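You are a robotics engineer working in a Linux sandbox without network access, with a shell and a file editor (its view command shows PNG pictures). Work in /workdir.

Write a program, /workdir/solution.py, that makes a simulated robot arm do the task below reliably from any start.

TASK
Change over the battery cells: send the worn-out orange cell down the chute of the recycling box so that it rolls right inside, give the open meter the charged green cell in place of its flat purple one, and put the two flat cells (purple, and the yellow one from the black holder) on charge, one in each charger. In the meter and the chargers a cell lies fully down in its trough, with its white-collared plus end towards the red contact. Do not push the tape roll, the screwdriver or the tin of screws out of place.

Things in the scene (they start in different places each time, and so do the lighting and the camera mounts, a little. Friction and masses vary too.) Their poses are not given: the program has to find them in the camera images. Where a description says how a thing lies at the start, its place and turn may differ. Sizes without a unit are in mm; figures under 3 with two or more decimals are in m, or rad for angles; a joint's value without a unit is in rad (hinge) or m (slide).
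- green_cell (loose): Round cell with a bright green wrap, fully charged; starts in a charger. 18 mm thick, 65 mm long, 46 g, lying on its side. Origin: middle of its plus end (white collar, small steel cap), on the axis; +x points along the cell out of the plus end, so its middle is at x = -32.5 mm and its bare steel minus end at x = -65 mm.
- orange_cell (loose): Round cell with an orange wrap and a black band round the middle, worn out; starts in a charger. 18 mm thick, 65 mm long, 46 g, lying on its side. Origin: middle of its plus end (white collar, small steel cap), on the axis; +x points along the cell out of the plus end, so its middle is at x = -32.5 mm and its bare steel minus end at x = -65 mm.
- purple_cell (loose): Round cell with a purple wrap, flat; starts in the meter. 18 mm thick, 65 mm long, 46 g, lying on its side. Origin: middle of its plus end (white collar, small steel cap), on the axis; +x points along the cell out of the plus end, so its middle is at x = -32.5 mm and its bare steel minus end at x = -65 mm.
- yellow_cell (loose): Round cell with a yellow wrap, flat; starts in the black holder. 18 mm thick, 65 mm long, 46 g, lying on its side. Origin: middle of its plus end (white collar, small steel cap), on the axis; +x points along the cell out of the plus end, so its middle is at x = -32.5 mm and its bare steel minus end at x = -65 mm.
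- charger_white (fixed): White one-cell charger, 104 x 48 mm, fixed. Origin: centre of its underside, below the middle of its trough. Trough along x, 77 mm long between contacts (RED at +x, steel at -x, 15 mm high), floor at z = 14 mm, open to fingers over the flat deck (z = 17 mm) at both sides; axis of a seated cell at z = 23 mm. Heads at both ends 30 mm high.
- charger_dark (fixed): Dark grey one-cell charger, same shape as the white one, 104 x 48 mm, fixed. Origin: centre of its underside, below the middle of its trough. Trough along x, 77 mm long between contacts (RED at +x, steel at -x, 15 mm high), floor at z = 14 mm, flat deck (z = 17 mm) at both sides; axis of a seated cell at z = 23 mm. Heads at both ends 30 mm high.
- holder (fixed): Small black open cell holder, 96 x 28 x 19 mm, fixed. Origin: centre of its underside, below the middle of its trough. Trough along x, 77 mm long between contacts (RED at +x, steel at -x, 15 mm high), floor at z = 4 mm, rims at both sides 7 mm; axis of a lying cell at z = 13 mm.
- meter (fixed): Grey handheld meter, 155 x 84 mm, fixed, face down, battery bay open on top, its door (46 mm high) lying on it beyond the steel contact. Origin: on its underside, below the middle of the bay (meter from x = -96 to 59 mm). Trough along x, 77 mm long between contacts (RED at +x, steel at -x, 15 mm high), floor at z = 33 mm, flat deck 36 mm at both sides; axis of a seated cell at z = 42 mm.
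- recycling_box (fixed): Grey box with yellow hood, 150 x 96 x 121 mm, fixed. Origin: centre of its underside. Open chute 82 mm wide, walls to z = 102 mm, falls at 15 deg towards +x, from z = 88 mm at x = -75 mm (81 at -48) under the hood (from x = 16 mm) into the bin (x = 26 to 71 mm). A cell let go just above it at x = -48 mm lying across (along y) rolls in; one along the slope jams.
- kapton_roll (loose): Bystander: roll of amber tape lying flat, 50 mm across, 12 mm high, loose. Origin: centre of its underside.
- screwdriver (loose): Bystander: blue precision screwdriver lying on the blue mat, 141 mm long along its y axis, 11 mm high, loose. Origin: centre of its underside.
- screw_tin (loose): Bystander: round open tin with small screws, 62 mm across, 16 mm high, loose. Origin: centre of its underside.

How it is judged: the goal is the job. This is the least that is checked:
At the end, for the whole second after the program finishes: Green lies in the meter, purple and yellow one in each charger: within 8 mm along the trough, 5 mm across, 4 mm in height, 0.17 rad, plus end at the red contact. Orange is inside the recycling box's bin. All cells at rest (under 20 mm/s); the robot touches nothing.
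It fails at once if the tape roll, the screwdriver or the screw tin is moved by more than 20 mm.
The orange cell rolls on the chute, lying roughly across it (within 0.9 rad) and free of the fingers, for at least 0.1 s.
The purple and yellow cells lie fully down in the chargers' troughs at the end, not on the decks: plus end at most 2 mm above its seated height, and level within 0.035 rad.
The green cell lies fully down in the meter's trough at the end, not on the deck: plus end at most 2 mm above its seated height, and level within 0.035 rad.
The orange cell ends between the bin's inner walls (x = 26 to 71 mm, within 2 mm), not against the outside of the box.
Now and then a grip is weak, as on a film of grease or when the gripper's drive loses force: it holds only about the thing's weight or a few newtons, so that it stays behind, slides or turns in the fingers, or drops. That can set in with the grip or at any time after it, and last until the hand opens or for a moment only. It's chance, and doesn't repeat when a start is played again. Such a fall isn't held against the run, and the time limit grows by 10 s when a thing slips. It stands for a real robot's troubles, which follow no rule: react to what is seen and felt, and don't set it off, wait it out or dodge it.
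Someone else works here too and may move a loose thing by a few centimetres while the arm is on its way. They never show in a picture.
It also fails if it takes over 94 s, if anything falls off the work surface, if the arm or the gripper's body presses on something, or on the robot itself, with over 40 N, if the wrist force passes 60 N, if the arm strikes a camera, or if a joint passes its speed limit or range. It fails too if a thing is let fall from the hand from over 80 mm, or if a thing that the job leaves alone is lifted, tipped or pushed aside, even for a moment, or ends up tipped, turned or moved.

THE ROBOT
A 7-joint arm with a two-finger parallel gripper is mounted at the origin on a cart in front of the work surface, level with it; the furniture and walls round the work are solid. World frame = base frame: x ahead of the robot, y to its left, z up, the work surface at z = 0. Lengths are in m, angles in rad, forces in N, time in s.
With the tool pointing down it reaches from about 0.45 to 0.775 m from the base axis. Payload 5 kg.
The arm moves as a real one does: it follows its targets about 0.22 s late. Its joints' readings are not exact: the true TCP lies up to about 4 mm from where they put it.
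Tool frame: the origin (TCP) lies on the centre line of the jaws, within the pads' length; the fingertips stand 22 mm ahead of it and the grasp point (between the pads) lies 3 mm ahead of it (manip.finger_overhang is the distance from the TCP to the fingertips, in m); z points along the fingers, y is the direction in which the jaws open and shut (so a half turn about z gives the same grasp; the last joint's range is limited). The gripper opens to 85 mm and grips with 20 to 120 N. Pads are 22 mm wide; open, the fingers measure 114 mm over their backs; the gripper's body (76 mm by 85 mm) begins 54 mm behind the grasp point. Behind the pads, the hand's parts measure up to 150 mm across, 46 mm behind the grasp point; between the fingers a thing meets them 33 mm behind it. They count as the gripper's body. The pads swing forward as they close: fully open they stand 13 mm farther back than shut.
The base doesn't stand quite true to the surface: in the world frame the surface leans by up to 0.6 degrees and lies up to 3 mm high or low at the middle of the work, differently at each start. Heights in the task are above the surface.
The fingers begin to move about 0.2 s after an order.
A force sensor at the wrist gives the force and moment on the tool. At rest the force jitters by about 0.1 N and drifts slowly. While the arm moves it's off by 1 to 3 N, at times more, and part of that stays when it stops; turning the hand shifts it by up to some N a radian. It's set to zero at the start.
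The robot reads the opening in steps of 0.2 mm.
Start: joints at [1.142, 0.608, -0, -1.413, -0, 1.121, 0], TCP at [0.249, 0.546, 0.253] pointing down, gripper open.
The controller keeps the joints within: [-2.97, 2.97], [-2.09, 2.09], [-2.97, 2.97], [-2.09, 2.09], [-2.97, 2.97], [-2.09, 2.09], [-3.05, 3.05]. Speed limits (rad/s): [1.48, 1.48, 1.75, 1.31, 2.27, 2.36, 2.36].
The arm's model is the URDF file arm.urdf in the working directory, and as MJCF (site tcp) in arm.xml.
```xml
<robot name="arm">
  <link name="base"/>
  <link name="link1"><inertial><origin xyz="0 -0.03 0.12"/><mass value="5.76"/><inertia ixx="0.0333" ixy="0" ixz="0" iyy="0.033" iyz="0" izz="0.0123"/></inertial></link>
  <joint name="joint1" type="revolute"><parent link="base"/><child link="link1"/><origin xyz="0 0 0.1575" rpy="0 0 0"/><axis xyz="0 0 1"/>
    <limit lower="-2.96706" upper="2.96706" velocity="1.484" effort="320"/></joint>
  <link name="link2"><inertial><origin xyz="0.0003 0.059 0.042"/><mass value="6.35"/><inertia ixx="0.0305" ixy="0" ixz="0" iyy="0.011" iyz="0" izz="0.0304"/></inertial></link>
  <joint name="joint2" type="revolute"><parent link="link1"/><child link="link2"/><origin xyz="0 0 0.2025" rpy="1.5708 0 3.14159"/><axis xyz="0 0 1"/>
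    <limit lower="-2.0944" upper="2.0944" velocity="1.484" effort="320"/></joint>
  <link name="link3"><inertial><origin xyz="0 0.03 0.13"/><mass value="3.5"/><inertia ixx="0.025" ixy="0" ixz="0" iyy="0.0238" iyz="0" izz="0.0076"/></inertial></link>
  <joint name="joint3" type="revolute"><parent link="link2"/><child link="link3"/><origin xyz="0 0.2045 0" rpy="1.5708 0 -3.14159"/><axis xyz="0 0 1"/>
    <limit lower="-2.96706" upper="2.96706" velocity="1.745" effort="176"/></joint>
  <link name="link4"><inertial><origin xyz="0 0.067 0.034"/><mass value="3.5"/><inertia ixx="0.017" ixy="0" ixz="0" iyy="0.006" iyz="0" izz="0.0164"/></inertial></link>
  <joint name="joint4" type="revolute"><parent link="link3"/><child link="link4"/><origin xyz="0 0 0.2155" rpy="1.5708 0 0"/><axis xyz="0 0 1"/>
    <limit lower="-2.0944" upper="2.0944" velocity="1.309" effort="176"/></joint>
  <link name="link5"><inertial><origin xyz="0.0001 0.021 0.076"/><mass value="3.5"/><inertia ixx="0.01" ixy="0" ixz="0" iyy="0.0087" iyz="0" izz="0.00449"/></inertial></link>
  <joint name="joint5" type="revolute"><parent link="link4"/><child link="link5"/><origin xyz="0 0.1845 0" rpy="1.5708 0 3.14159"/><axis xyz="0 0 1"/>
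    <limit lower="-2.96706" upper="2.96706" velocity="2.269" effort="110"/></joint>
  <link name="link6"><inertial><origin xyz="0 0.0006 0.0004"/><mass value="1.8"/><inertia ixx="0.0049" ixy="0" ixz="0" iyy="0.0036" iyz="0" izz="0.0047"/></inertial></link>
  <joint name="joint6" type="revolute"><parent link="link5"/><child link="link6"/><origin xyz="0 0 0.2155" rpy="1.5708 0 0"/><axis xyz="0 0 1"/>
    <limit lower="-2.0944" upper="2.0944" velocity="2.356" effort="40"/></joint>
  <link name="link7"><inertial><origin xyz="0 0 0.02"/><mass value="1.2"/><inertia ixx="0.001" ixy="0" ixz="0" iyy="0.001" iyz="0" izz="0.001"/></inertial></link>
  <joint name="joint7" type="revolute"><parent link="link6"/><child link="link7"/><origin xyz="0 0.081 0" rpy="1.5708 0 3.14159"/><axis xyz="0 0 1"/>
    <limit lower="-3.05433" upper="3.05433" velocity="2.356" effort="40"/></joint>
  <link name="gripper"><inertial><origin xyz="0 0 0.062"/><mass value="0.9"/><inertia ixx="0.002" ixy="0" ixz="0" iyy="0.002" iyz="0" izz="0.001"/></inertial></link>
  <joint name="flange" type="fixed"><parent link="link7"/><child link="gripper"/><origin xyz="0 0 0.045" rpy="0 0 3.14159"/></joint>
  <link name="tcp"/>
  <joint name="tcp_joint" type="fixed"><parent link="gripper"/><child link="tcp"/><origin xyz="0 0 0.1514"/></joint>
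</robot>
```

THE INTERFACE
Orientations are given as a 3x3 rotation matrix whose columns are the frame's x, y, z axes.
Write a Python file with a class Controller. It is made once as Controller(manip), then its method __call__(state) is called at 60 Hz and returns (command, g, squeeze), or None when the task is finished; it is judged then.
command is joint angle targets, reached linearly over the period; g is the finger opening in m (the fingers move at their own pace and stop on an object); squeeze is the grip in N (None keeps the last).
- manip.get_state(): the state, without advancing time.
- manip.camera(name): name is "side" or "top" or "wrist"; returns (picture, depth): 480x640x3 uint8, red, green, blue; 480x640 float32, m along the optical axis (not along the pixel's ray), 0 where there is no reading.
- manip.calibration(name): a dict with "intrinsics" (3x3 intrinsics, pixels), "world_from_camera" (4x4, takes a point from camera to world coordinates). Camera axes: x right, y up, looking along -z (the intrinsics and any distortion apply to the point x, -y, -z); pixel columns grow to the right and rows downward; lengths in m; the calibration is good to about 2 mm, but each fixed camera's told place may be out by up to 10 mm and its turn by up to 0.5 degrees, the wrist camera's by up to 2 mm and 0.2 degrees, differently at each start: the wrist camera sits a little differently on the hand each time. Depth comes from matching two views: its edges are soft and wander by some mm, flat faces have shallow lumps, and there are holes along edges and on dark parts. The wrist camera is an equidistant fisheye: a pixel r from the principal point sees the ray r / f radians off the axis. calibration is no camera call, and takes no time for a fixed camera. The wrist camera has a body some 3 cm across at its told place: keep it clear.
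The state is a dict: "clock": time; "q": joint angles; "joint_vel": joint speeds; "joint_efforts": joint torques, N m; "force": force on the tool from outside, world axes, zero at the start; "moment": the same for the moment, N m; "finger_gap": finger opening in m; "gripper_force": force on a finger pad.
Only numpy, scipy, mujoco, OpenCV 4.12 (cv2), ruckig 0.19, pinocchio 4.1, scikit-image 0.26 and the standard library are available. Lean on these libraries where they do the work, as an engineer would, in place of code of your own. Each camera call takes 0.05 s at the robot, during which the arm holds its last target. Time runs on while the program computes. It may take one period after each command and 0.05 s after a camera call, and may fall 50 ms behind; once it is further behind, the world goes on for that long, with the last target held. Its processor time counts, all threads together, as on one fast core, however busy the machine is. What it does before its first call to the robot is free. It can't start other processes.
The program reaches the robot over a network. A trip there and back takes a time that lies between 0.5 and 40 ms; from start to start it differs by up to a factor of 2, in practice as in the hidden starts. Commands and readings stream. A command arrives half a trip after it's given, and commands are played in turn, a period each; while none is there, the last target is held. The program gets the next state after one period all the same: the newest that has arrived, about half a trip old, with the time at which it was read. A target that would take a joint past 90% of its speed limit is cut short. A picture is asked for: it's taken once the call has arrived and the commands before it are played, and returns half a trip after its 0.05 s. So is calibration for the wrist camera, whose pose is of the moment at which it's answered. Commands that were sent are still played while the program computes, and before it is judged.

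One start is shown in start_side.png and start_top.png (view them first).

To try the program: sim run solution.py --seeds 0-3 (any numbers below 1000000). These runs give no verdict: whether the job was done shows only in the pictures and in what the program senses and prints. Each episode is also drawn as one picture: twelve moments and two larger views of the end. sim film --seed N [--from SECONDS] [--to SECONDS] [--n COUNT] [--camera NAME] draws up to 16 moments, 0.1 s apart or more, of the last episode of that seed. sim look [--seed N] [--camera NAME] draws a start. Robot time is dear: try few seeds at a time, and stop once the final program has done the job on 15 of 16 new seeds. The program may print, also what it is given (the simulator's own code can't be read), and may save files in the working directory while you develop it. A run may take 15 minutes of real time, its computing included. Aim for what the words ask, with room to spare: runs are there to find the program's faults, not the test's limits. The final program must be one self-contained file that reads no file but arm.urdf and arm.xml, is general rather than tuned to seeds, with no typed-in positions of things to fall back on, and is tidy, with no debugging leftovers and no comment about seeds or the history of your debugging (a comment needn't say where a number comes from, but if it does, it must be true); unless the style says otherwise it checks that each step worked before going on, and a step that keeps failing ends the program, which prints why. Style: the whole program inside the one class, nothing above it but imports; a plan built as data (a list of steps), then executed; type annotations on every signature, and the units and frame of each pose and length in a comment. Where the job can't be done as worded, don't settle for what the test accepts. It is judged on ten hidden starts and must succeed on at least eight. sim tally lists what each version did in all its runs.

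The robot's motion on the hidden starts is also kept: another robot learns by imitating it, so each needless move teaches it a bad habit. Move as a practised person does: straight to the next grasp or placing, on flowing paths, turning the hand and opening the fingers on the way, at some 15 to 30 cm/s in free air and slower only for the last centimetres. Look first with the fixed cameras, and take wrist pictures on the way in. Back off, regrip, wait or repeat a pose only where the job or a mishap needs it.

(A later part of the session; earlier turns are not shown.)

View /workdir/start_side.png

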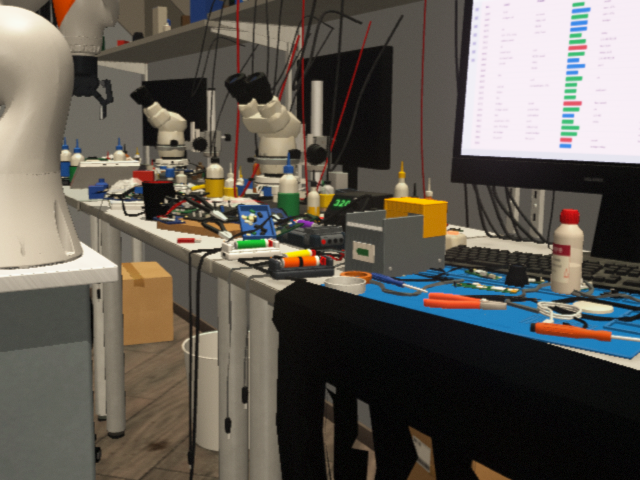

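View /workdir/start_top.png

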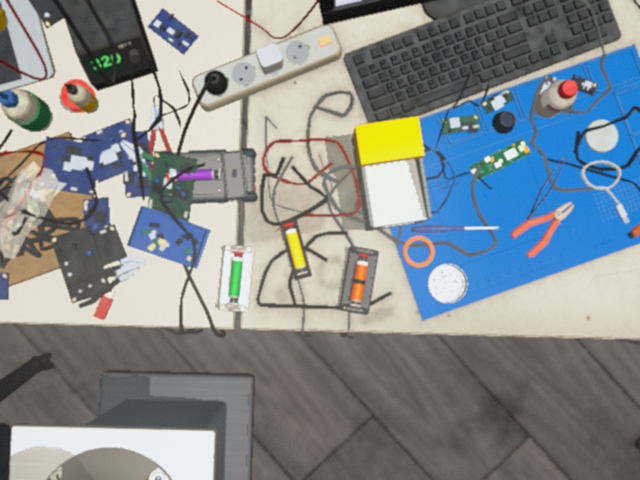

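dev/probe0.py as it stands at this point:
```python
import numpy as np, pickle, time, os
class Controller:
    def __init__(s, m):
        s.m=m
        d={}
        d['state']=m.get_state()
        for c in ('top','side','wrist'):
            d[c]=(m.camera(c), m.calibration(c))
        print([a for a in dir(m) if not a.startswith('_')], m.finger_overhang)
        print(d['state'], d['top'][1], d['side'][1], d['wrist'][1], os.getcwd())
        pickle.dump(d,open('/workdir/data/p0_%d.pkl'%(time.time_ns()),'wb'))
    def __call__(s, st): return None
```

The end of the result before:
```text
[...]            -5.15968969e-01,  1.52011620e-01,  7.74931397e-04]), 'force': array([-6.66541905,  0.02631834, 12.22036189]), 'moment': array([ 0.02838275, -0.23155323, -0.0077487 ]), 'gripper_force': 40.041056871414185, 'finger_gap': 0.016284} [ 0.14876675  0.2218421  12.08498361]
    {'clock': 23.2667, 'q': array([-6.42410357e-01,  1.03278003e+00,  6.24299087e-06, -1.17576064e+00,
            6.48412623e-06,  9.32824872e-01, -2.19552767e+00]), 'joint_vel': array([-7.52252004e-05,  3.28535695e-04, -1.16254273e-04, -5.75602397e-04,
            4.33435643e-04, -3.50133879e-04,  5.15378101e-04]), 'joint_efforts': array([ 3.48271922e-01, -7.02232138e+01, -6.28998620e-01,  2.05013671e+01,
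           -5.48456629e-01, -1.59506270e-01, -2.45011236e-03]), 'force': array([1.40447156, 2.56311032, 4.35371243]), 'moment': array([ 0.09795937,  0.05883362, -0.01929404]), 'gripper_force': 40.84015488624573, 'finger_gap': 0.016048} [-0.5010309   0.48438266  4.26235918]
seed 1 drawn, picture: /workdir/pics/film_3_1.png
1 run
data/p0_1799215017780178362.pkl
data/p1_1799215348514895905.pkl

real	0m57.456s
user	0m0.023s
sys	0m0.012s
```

```bash
cd /workdir; mv data/p1_1* data/s1.pkl; cat > dev/v1.py <<'E'
import pickle,sys,cv2,numpy as np
d=pickle.load(open(sys.argv[1],'rb'))
P={p['name']:p for p in d['pics']}
n=sys.argv[2:]
ims=[P[k]['im'][0][...,::-1] for k in n]
cv2.imwrite('pics/a.png',np.vstack([np.hstack(ims[i:i+3]) for i in range(0,len(ims),3)]))
E
python dev/v1.py data/s1.pkl orange200 orange75 orange45 orangedown orangegrip orangeup50 orangeup100 orangeside green75; cp pics/a.png pics/b.png;  python dev/v1.py data/s1.pkl purple200 purple75 purple45 purpledown purplegrip purpleup50 purpleup100 yellow45 yellow75
```

View /workdir/pics/b.png

View /workdir/pics/a.png

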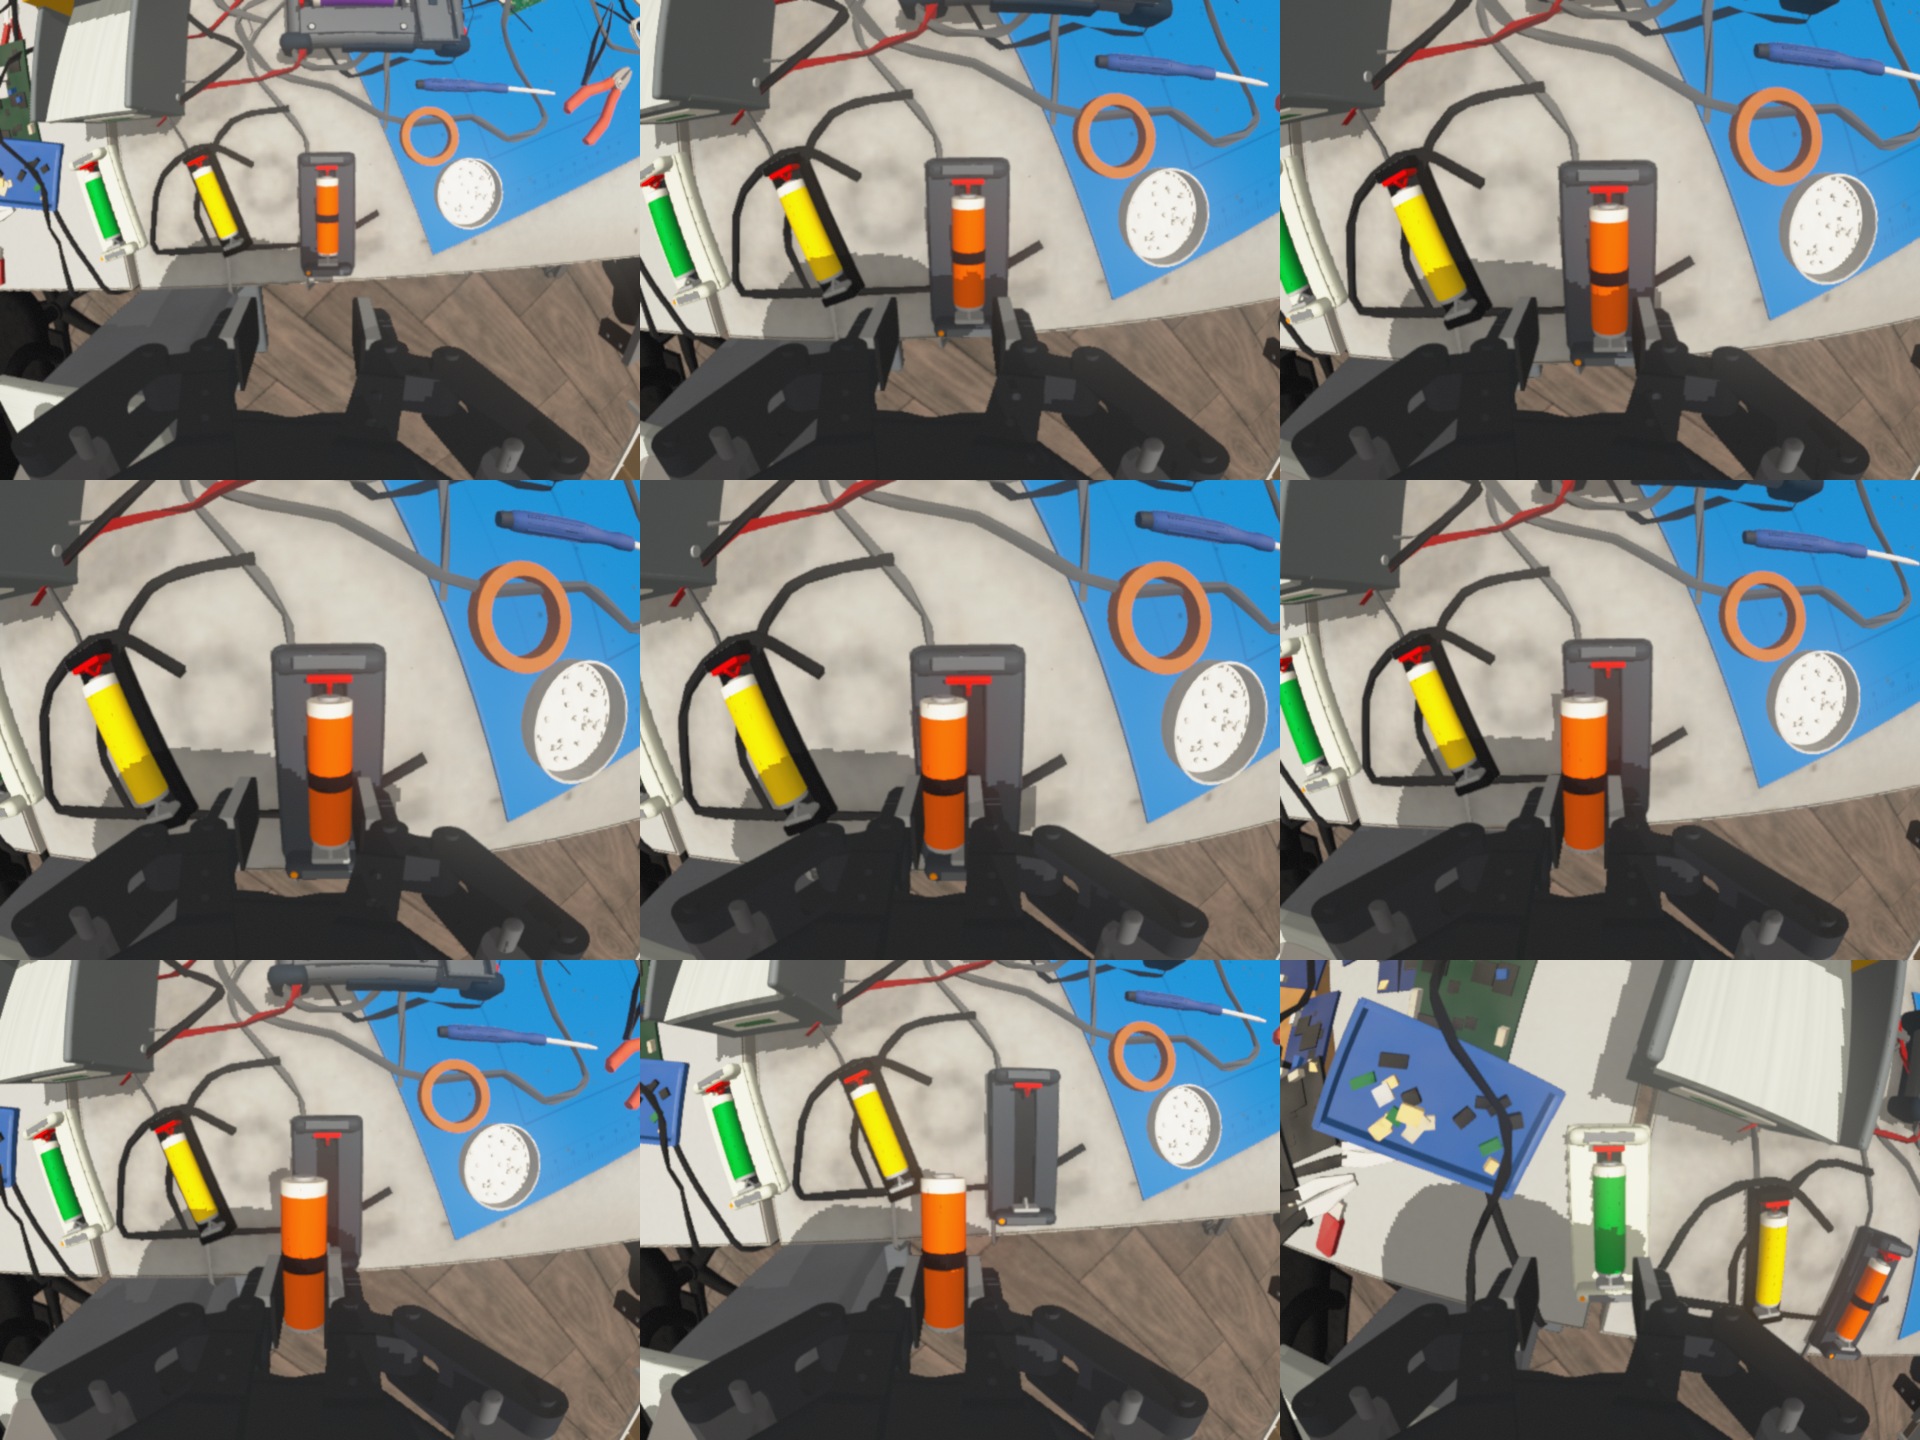

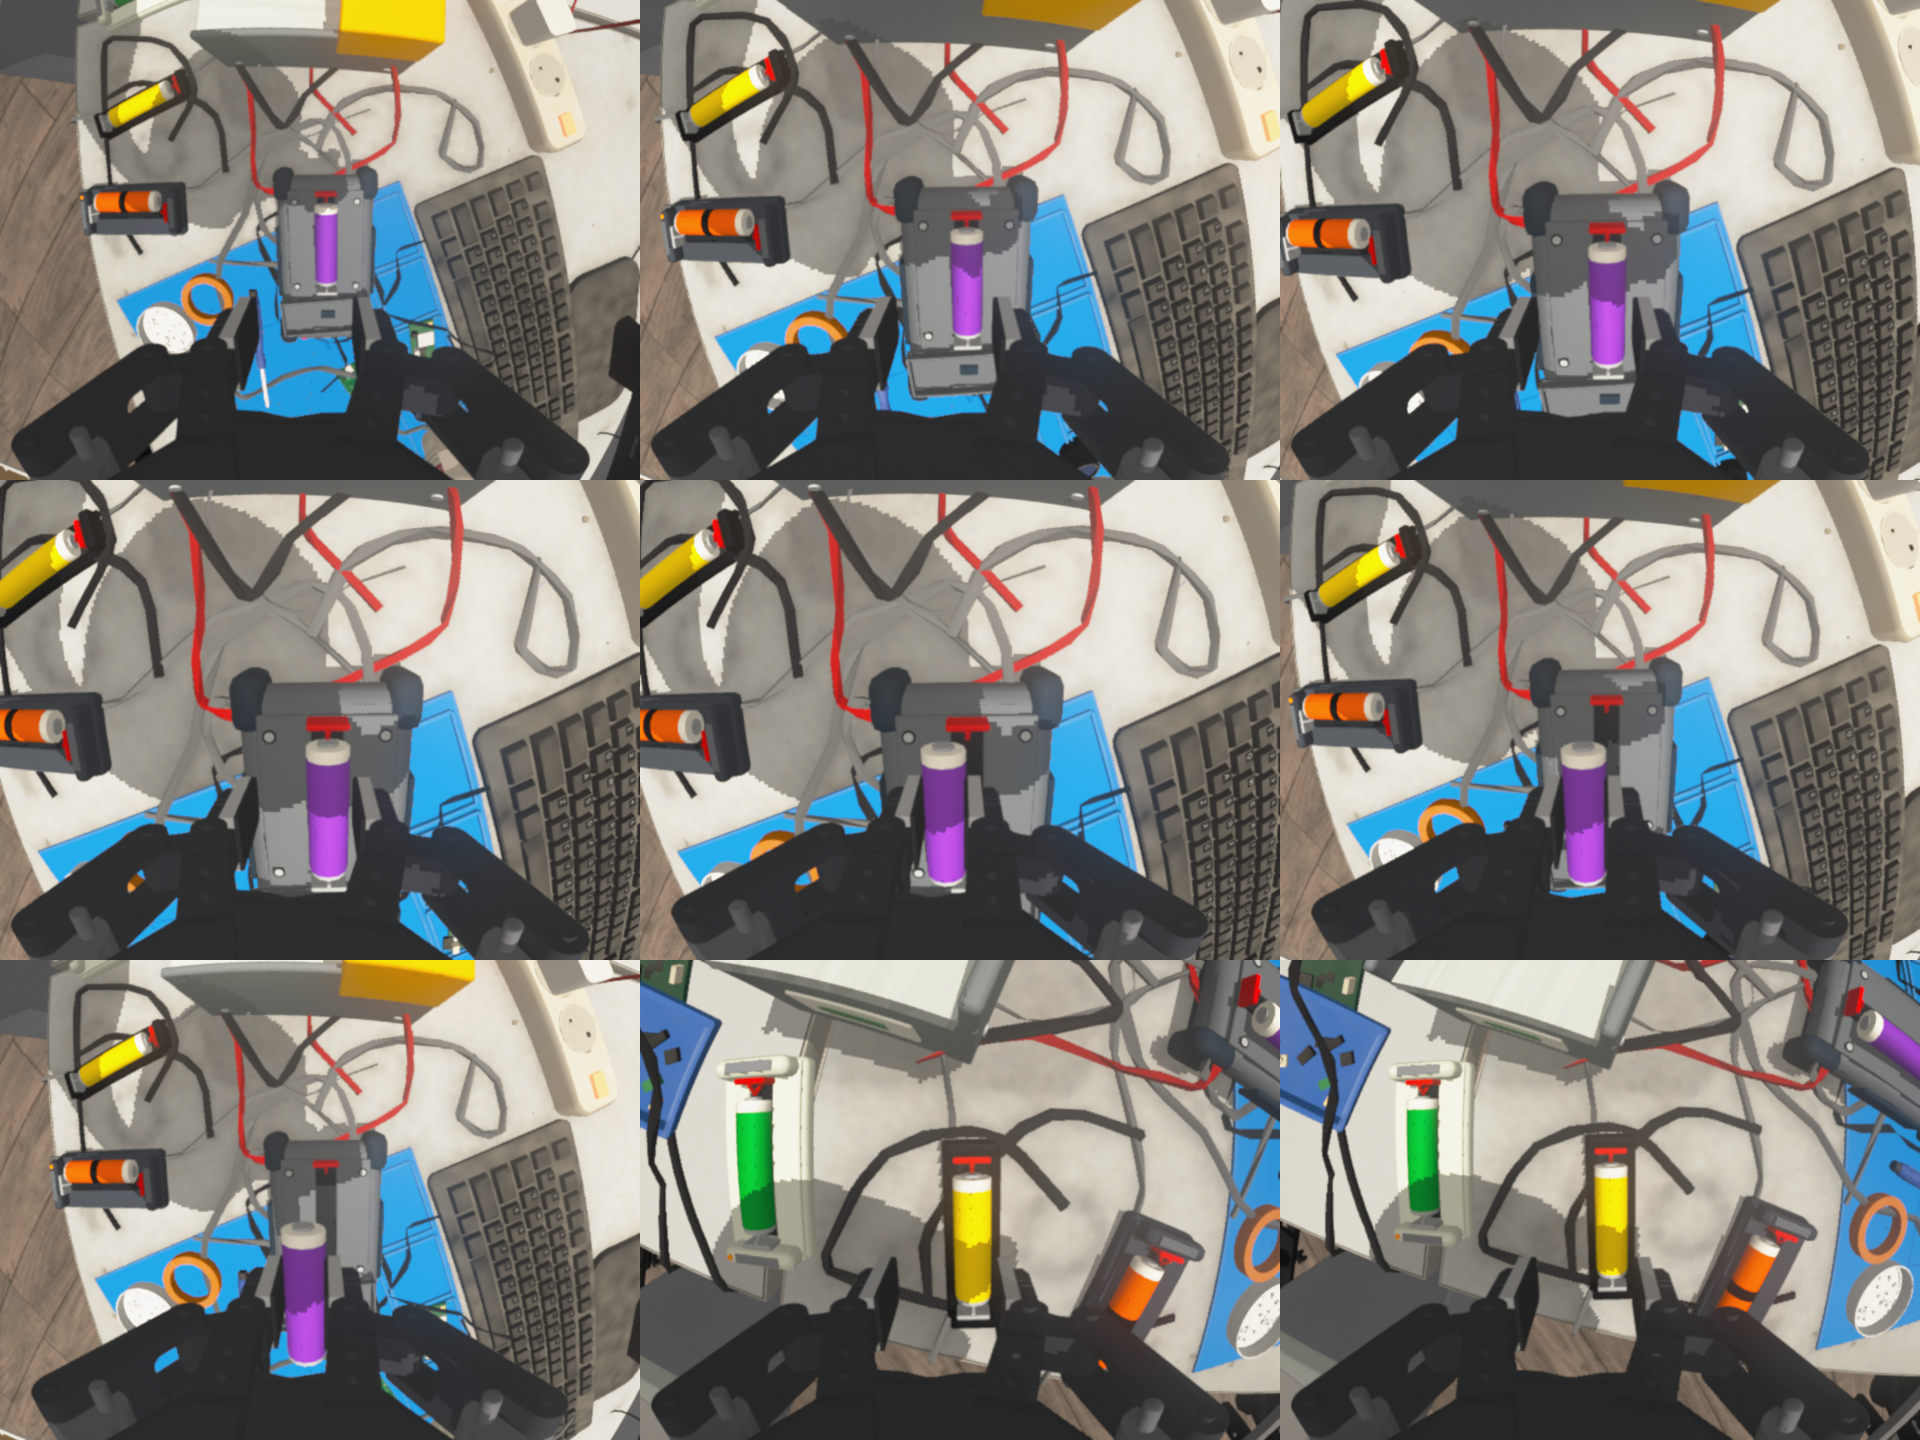

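```bash
cd /workdir; cat > dev/c.py <<'E'
import pickle,sys,cv2,numpy as np,mujoco
np.set_printoptions(precision=4,suppress=True,linewidth=170)
M=mujoco.MjModel.from_xml_path('/workdir/arm.xml'); D=mujoco.MjData(M)
def fk(q):
    D.qpos[:]=q; mujoco.mj_kinematics(M,D); T=np.eye(4); T[:3,:3]=D.site_xmat[0].reshape(3,3); T[:3,3]=D.site_xpos[0]; return T
def rays(K):
    v,u=np.mgrid[:480,:640]; x=(u-K[0,2])/K[0,0]; y=(v-K[1,2])/K[1,1]; r=np.hypot(x,y)+1e-9; s=np.tan(r)/r
    return np.stack([x*s,-y*s,-np.ones_like(x)],-1)
E
cat > dev/v2.py <<'E'
from c import *
d=pickle.load(open('data/s1.pkl','rb'))
cal=d['wrist'][1]; H=np.linalg.inv(fk(d['q0']))@cal['world_from_camera']; print(H, cal['intrinsics'])
R=rays(cal['intrinsics'])
P={p['name']:p for p in d['pics']}
for p in d['pics']:
    s=''
    if p['cal']: s=(np.linalg.inv(fk(p['b']['q']))@p['cal']['world_from_camera'])[:3,3]
    print(p['name'],p['a']['clock'],p['b']['clock'],s,p['b']['finger_gap'],p['b']['force'])
out=[]
for n,z0 in [('orange75',0),('orangedown',0),('purple45',.02),('green75',0),('yellow45',-.005),('orangeup50',0.01)]:
    p=P[n]; T=fk(p['b']['q'])@H; dep=p['im'][1]; W=(R*dep[...,None])@T[:3,:3].T+T[:3,3]
    h=cv2.applyColorMap(np.clip((W[...,2]-z0+0.005)/0.045*255,0,255).astype('u1'),cv2.COLORMAP_TURBO);h[dep==0]=0
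    out.append(h)
    if n in('orange75','orangedown','purple45'): print(n,(W[270:280,270:400:4,2].mean(0)*1000).round(1),(W[150:400:6,328,2]*1000).round(1))
cv2.imwrite('pics/a.png',np.vstack([np.hstack(out[:3]),np.hstack(out[3:])]))
L=d['log']
for st,q,g in L:
    if 9.4<st['clock']<10.5 or 15.0<st['clock']<15.0: print(st['clock'],g,st['finger_gap'],round(st['gripper_force'],1),st['force'])
E
PYTHONPATH=dev python dev/v2.py
```

View /workdir/pics/a.png

```text
Traceback (most recent call last):
  File "/workdir/dev/v2.py", line 1, in <module>
    from c import *
  File "/workdir/dev/c.py", line 1, in <module>
    import pickle,sys,cv2,numpy as np,mujoco
ModuleNotFoundError: No module named 'cv2'
```

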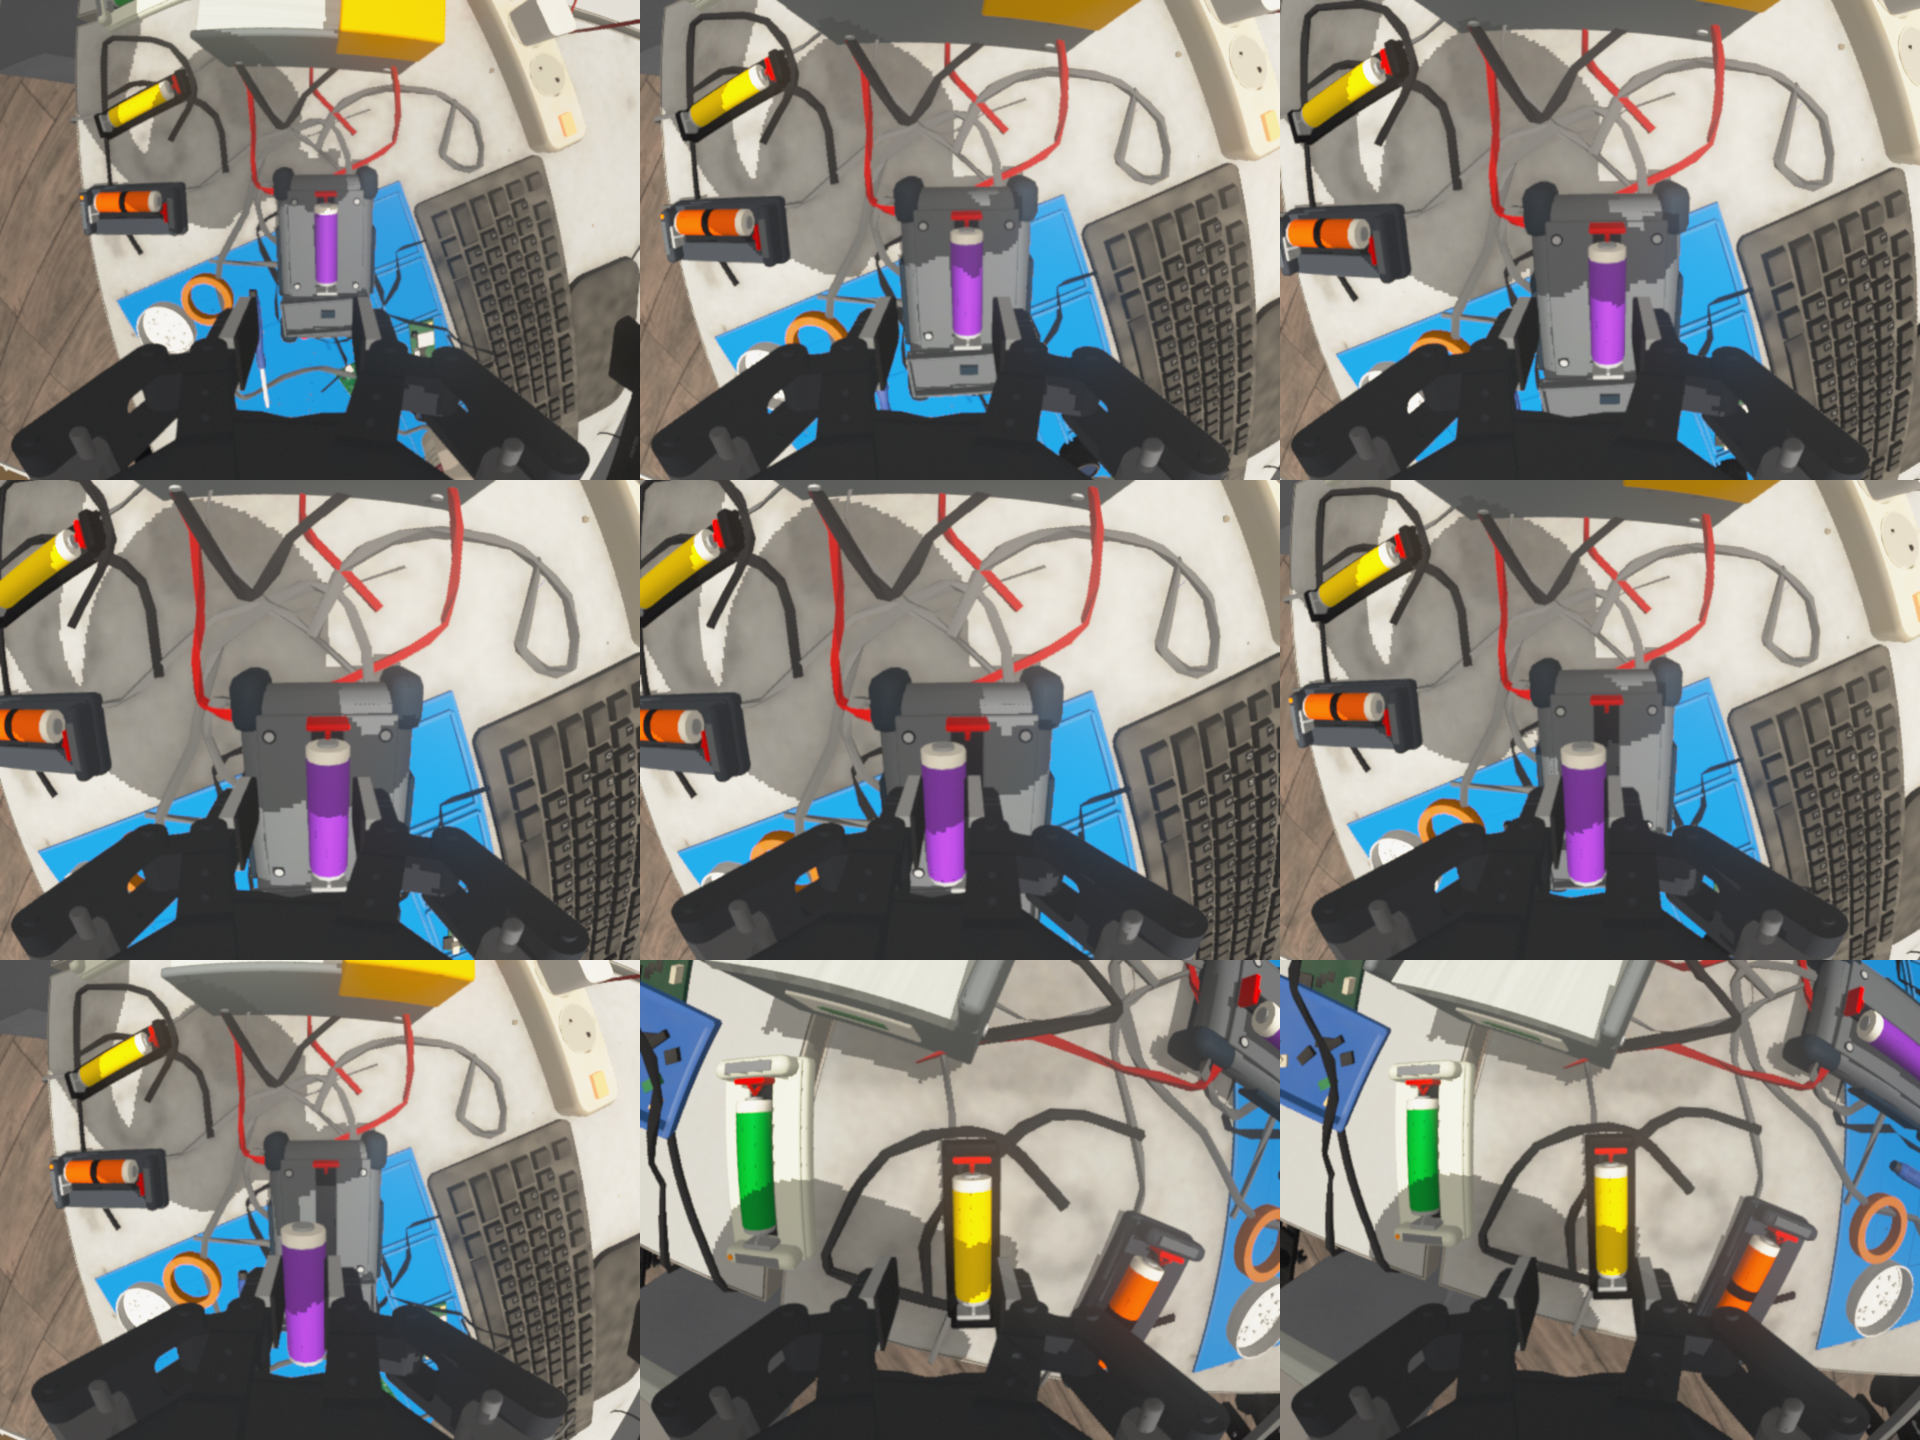

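```bash
cd /workdir; python dev/v2.py
```

View /workdir/pics/a.png

```text
[[ 0.0005  0.9592  0.2829  0.0716]
 [ 1.     -0.0003 -0.0008  0.007 ]
 [-0.0007  0.2829 -0.9592 -0.1205]
 [ 0.      0.      0.      1.    ]] [[371.6483   0.     323.4473]
 [  0.     371.6483 245.8959]
 [  0.       0.       1.    ]]
orange200 6.2583 6.325 [ 0.0716  0.007  -0.1205] 0.039883999999999996 [-6.8949  0.0803 -0.1089]
orangemov 6.625 6.6833  0.039883999999999996 [-7.2662 -0.9974  0.7806]
orange75 7.4833 7.55 [ 0.0716  0.007  -0.1205] 0.039883999999999996 [-6.964  -0.1984  0.135 ]
orange45 8.5583 8.6167 [ 0.0716  0.007  -0.1205] 0.039883999999999996 [-6.8135 -0.1041  0.1449]
orangedown 9.425 9.4917 [ 0.0716  0.007  -0.1205] 0.039883999999999996 [-6.4862 -0.1591 -0.2148]
orangegrip 10.5 10.5583 [ 0.0716  0.007  -0.1205] 0.016284 [-6.595   0.0392 12.1532]
orangeup50 11.4667 11.5333 [ 0.0716  0.007  -0.1205] 0.016284 [-6.2566 -0.4655 -0.4894]
orangeup100 12.4333 12.4917 [ 0.0716  0.007  -0.1205] 0.016284 [-6.7663 -0.1278 -0.0672]
orangeside 13.4 13.4667 [ 0.0716  0.007  -0.1205] 0.016048 [-6.3529 -0.1456 -0.1364]
purple200 19.1333 19.1917 [ 0.0716  0.007  -0.1205] 0.039883999999999996 [1.6209 1.6904 0.0553]
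purplemov 19.45 19.5167  0.039883999999999996 [1.7663 2.272  0.66  ]
purple75 20.2667 20.325 [ 0.0716  0.007  -0.1205] 0.039883999999999996 [ 1.662   2.0085 -0.1434]
purple45 21.3333 21.4 [ 0.0716  0.007  -0.1205] 0.039883999999999996 [1.8587 2.0178 0.0974]
purpledown 22.2 22.2583 [ 0.0716  0.007  -0.1205] 0.039883999999999996 [2.0092 2.037  0.172 ]
purplegrip 23.2667 23.3333 [ 0.0716  0.007  -0.1205] 0.016048 [1.3691 2.5901 4.3998]
purpleup50 24.2333 24.2917 [ 0.0716  0.007  -0.1205] 0.016048 [ 1.6731  2.1269 -0.0722]
purpleup100 25.2 25.2667 [ 0.0716  0.007  -0.1205] 0.016048 [ 1.8719  2.248  -0.0405]
purpleside 26.1667 26.225 [ 0.0716  0.007  -0.1205] 0.016048 [ 1.7336  2.1933 -0.5908]
green200 31.8667 31.9333 [ 0.0716  0.007  -0.1205] 0.039883999999999996 [-5.23   -0.6324 -0.0843]
greenmov 32.2333 32.2917  0.039883999999999996 [-4.9047 -0.9192  0.9262]
green75 33.0917 33.1583 [ 0.0716  0.007  -0.1205] 0.039883999999999996 [-5.3927 -0.8886  0.2866]
green45 34.1583 34.2167 [ 0.0716  0.007  -0.1205] 0.039883999999999996 [-5.0294 -0.9574  0.1833]
yellow200 36.175 36.2417 [ 0.0716  0.007  -0.1205] 0.039883999999999996 [-4.9242 -0.7396  0.0997]
yellowmov 36.575 36.6333  0.039883999999999996 [-5.1145 -0.999   0.5853]
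yellow75 37.4667 37.5333 [ 0.0716  0.007  -0.1205] 0.039883999999999996 [-4.4407 -0.8541  0.1858]
yellow45 38.5417 38.6 [ 0.0716  0.007  -0.1205] 0.039883999999999996 [-4.4212 -1.1077  0.1935]
orange75 [-0.8 -0.9 21.2 -0.8  1.7 15.1 16.4 16.4 16.7 16.2 17.  26.6 29.1 30.3 31.2 31.  30.3 29.6 26.6 16.9 16.3 16.2 16.5 16.2 10.3  0.1 -0.3 21.3 -0.6 -0.3 -0.2 -0.  -0.5] [  -1.2    1.8   27.3   29.5   28.5   27.    26.    22.2   26.7   30.    29.6   31.8   30.9   30.8   31.1   30.2   31.6   30.9   30.2   29.8   31.4   31.4   30.9   31.2
   30.7   32.8   31.2   27.9   27.7   28.2   29.2  -12.3 -742.5 -742.1 -745.7 -744.6 -746.  -739.2 -738.7 -739.1 -741.7 -742. ]
orangedown [-1.4  7.5 14.9 15.5 15.8 15.7 15.6 16.1 16.1 17.8 27.1 29.  29.8 30.1 30.3 30.4 30.4 29.8 29.2 41.2 23.4 30.  15.9 15.7 15.4 15.7 16.  15.8 13.4 -0.5 -1.  -0.9 -0.7] [-2.3 -1.1  2.7 21.5 26.7 29.1 29.8 27.1 27.1 27.5 24.  21.3 26.8 29.1 30.2 29.5 29.8 30.3 30.1 30.4 29.2 30.5 30.  30.6 30.7 30.7 31.7 31.  30.5 30.7 31.2 31.6 30.6
 31.2 30.  31.7 31.3 25.9 27.4 27.9 29.4 22.7]
purple45 [33.3 33.6 33.8 33.3 33.3 33.6 33.6 33.8 33.7 34.6 44.6 46.  47.5 47.9 48.2 48.4 47.1 46.7 44.8 36.9 33.3 33.  33.2 33.1 33.1 32.9 33.3 32.9 33.3 30.9 29.3 28.7 24.5] [-2.6 -2.8 -0.4  0.6 -2.3 -2.8 -2.7  2.3 23.9 29.1 29.8 30.4 32.8 45.2 42.  39.5 42.3 48.2 48.5 49.1 48.9 48.  48.6 48.5 47.6 48.9 48.5 48.9 48.6 48.3 48.9 47.6 47.8
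 49.1 49.4 48.9 47.6 45.1 45.4 42.2 35.8 37.1]
9.4083 0.04 0.039883999999999996 0.0 [-6.7284  0.0893 -0.2881]
9.425 0.04 0.039883999999999996 0.0 [-6.7372 -0.0627 -0.2741]
9.5167 0.0 0.039883999999999996 0.0 [-6.5209 -0.1629  0.1303]
9.5333 0.0 0.039883999999999996 0.0 [-6.6352 -0.1278  0.0681]
9.55 0.0 0.039883999999999996 0.0 [-6.4306 -0.0023  0.1233]
9.5667 0.0 0.039883999999999996 0.0 [-6.4392 -0.1391  0.1783]
9.5833 0.0 0.039883999999999996 0.0 [-6.5931  0.0181  0.2608]
9.6 0.0 0.039883999999999996 0.0 [-6.4772  0.0154  0.2349]
9.6167 0.0 0.039883999999999996 0.0 [-6.5379  0.0093  0.3245]
9.6333 0.0 0.039883999999999996 0.0 [-6.5045 -0.0524  0.2039]
9.65 0.0 0.039883999999999996 0.0 [-6.4381 -0.1373  0.2166]
9.6667 0.0 0.039883999999999996 0.0 [-6.4295 -0.085   0.249 ]
9.6833 0.0 0.039883999999999996 0.0 [-6.4502 -0.0737  0.3124]
9.7 0.0 0.039883999999999996 0.0 [-6.4408 -0.0415  0.3295]
9.7167 0.0 0.039411999999999996 0.2 [-6.4966 -0.3186  0.4171]
9.7333 0.0 0.037524 0.5 [-6.1257 -2.1748  0.6883]
9.75 0.0 0.0354 0.3 [-6.3729 -0.9929  0.3637]
9.7667 0.0 0.032804 0.2 [-6.5671 -0.6006  0.5225]
9.7833 0.0 0.030444 0.0 [-6.5107 -0.2695  0.3108]
9.8 0.0 0.027847999999999998 0.5 [-6.625  -0.9271  0.2439]
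9.8167 0.0 0.025488 0.0 [-6.7524 -0.0074  0.4056]
9.8333 0.0 0.022892 0.3 [-6.4175 -1.4609  0.2067]
9.85 0.0 0.020531999999999998 0.4 [-6.6391  0.0686  0.6093]
9.8667 0.0 0.017936 6.4 [-5.9766 -1.5489  2.6425]
9.8833 0.0 0.016284 42.1 [-11.3161   0.9815  23.0445]
9.9 0.0 0.016284 40.7 [-6.749   1.5536 19.7204]
9.9167 0.0 0.016284 40.3 [-6.7498  1.0141 16.0688]
9.9333 0.0 0.016284 40.1 [-6.3786  0.3847 13.0599]
9.95 0.0 0.016284 39.9 [-6.331  -0.1253 10.924 ]
9.9667 0.0 0.016284 40.0 [-6.5021 -0.2359 11.3568]
9.9833 0.0 0.016284 40.0 [-6.6071  0.0589 11.8705]
10.0 0.0 0.016284 40.0 [-6.5956  0.0294 11.894 ]
10.0167 0.0 0.016284 40.0 [-6.6107  0.0768 11.9414]
10.0333 0.0 0.016284 40.0 [-6.6042  0.0285 12.0529]
10.05 0.0 0.016284 40.0 [-6.645   0.0939 12.1054]
10.0667 0.0 0.016284 40.0 [-6.6236  0.0727 12.0145]
10.0833 0.0 0.016284 40.0 [-6.5646  0.0345 12.167 ]
10.1 0.0 0.016284 40.0 [-6.6809  0.0646 12.0101]
10.1167 0.0 0.016284 40.0 [-6.6375  0.0155 12.0158]
10.1333 0.0 0.016284 40.0 [-6.6898  0.0303 12.1271]
10.15 0.0 0.016284 40.0 [-6.6167  0.0639 12.1081]
10.1667 0.0 0.016284 40.0 [-6.6488  0.0431 12.2246]
10.1833 0.0 0.016284 40.0 [-6.6222  0.0815 12.1628]
10.2 0.0 0.016284 40.0 [-6.579  -0.0246 12.1867]
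10.2167 0.0 0.016284 40.0 [-6.5512  0.0651 12.0069]
10.2333 0.0 0.016284 40.0 [-6.6403  0.0052 12.1699]
10.25 0.0 0.016284 40.0 [-6.6222 -0.009  12.1621]
10.2667 0.0 0.016284 40.0 [-6.5849  0.0538 12.0975]
10.2833 0.0 0.016284 40.0 [-6.5789  0.0291 12.0925]
10.3 0.0 0.016284 40.0 [-6.6491  0.0355 12.1563]
10.3167 0.0 0.016284 40.0 [-6.6008  0.0276 12.1814]
10.3333 0.0 0.016284 40.0 [-6.6209  0.0723 12.1145]
10.35 0.0 0.016284 40.0 [-6.6969 -0.0185 12.1824]
10.3667 0.0 0.016284 40.0 [-6.6693  0.0368 12.1136]
10.3833 0.0 0.016284 40.0 [-6.599   0.0165 12.2003]
10.4 0.0 0.016284 40.0 [-6.5936  0.1075 12.1773]
10.4167 0.0 0.016284 40.0 [-6.5789  0.1169 12.1265]
10.4333 0.0 0.016284 40.0 [-6.5894  0.0391 12.2872]
10.45 0.0 0.016284 40.0 [-6.6016  0.1012 12.211 ]
10.4667 0.0 0.016284 40.0 [-6.6237  0.0182 12.1547]
10.4833 0.0 0.016284 40.0 [-6.645   0.0384 12.2427]
```

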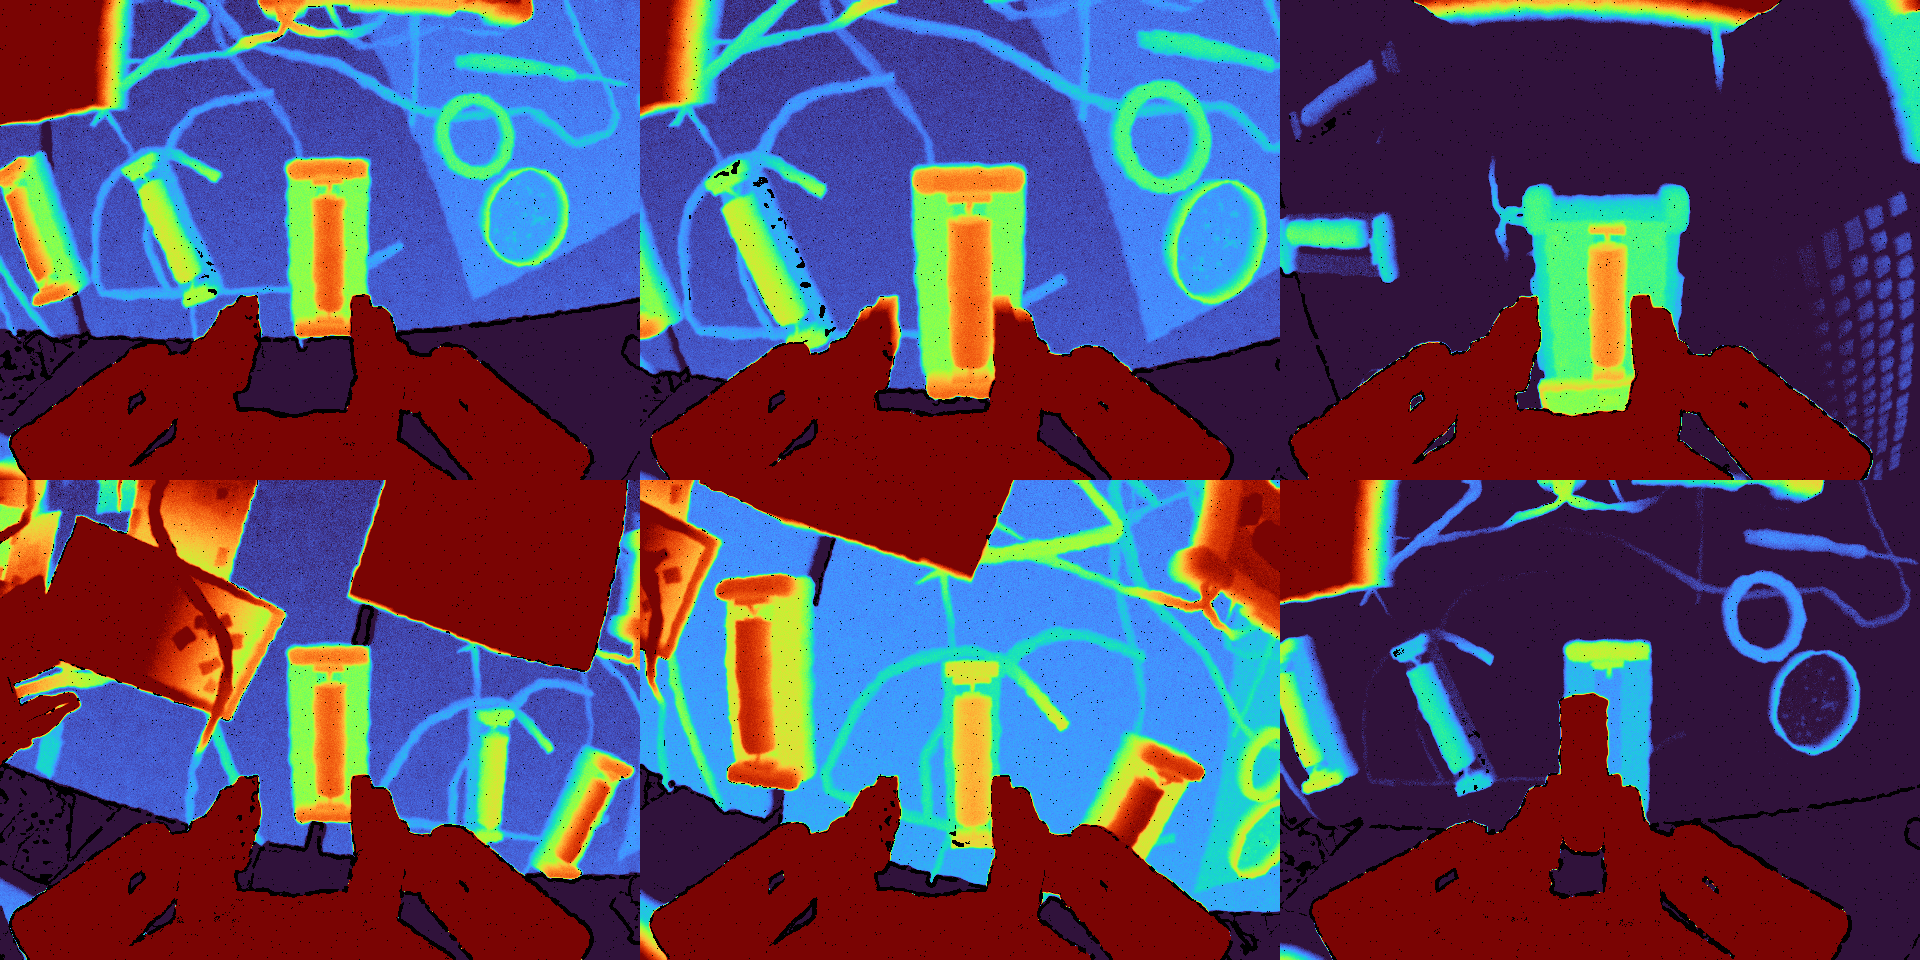

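```bash
cd /workdir; rm data/p0_* data/top_*; sed -i '/print(/d' dev/probe0.py; for s in $(seq 0 31); do sim run dev/probe0.py --seeds $s >/dev/null; mv data/p0_* data/start$s.pkl; done; ls data | wc -l; ls pics | wc -l
cat > dev/v3.py <<'E'
from c import *
from scipy.interpolate import CubicHermiteSpline
d=pickle.load(open('data/s1.pkl','rb'))
cal=d['wrist'][1]; H=np.linalg.inv(fk(d['q0']))@cal['world_from_camera']
R=rays(cal['intrinsics']); P={p['name']:p for p in d['pics']}
def tz(p,q):
    T=fk(q)@H; dep=p['im'][1]; W=(R*dep[...,None])@T[:3,:3].T+T[:3,3]; z=W[100:300,200:440,2]; z=z[abs(z)<.005]; return np.median(z)*1000
for n in ('orange','purple','green','yellow'):
    p=P[n+'mov']; a,b=p['a'],p['b']; s=CubicHermiteSpline([a['clock'],b['clock']],[a['q'],b['q']],[a['joint_vel'],b['joint_vel']])
    print(n,[round(tz(P[n+k],P[n+k]['b']['q']),2) for k in('200','75','45')],b['clock']-a['clock'],[(dt,round(tz(p,s(b['clock']-dt)),2)) for dt in (0,.025,.042,.05,.058,.07)])
for st,q,g in d['log']:
    if 6.3<st['clock']<7.5: print(st['clock'],round(fk(q)[2,3]*1000,1),round(fk(st['q'])[2,3]*1000,1))
E
python dev/v3.py
```

```text
33
6
orange [np.float64(-0.33), np.float64(-1.11), np.float64(-1.15)] 0.05830000000000002 [(0, np.float64(-2.73)), (0.025, np.float64(-3.46)), (0.042, np.float64(-1.54)), (0.05, np.float64(-0.51)), (0.058, np.float64(0.48)), (0.07, np.float64(1.8))]
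purple [np.float64(-0.95), np.float64(-1.51), np.float64(-1.61)] 0.06670000000000087 [(0, np.float64(-2.88)), (0.025, np.float64(-2.15)), (0.042, np.float64(-1.86)), (0.05, np.float64(-1.68)), (0.058, np.float64(-1.05)), (0.07, np.float64(-0.01))]
green [np.float64(-0.3), np.float64(-1.15), np.float64(-1.19)] 0.0583999999999989 [(0, np.float64(-1.94)), (0.025, np.float64(-3.63)), (0.042, np.float64(-1.54)), (0.05, np.float64(-0.5)), (0.058, np.float64(0.5)), (0.07, np.float64(1.93))]
yellow [np.float64(-0.5), np.float64(-1.15), np.float64(-1.15)] 0.05829999999999558 [(0, np.float64(-2.24)), (0.025, np.float64(-3.75)), (0.042, np.float64(-1.77)), (0.05, np.float64(-0.64)), (0.058, np.float64(0.45)), (0.07, np.float64(2.01))]
6.3417 199.8 200.0
6.3583 199.1 200.0
6.375 198.0 200.0
6.3917 196.5 200.0
6.4083 194.6 200.0
6.425 192.4 199.9
6.4417 189.9 199.8
6.4583 187.1 199.6
6.475 184.1 199.3
6.4917 180.8 198.9
6.5083 177.2 198.2
6.525 173.6 197.4
6.5417 169.7 196.4
6.5583 165.7 195.2
6.575 161.6 193.8
6.5917 157.5 192.2
6.6083 153.2 190.3
6.625 149.0 188.2
6.7 144.8 176.8
6.7167 140.5 174.1
6.7333 136.4 171.5
6.75 132.3 169.0
6.7667 128.3 166.5
6.7833 124.4 164.0
6.8 120.7 161.4
6.8167 117.2 158.8
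6.8333 113.9 156.0
6.85 110.9 153.1
6.8667 108.1 150.1
6.8833 105.6 147.1
6.9 103.4 143.9
6.9167 101.5 140.8
6.9333 100.0 137.7
6.95 98.9 134.5
6.9667 98.2 131.4
6.9833 98.0 128.5
7.0 98.0 125.5
7.0167 98.0 122.8
7.0333 98.0 120.1
7.05 98.0 117.7
7.0667 98.0 115.4
7.0833 98.0 113.4
7.1 98.0 111.6
7.1167 98.0 109.9
7.1333 98.0 108.5
7.15 98.0 107.2
7.1667 98.0 106.1
7.1833 98.0 105.0
7.2 98.0 104.1
7.2167 98.0 103.4
7.2333 98.0 102.6
7.25 98.0 102.1
7.2667 98.0 101.5
7.2833 98.0 101.1
7.3 98.0 100.7
7.3167 98.0 100.3
7.3333 98.0 100.0
7.35 98.0 99.7
7.3667 98.0 99.5
7.3833 98.0 99.3
7.4 98.0 99.1
7.4167 98.0 99.0
7.4333 98.0 98.8
7.45 98.0 98.7
7.4667 98.0 98.6
7.4833 98.0 98.6
```

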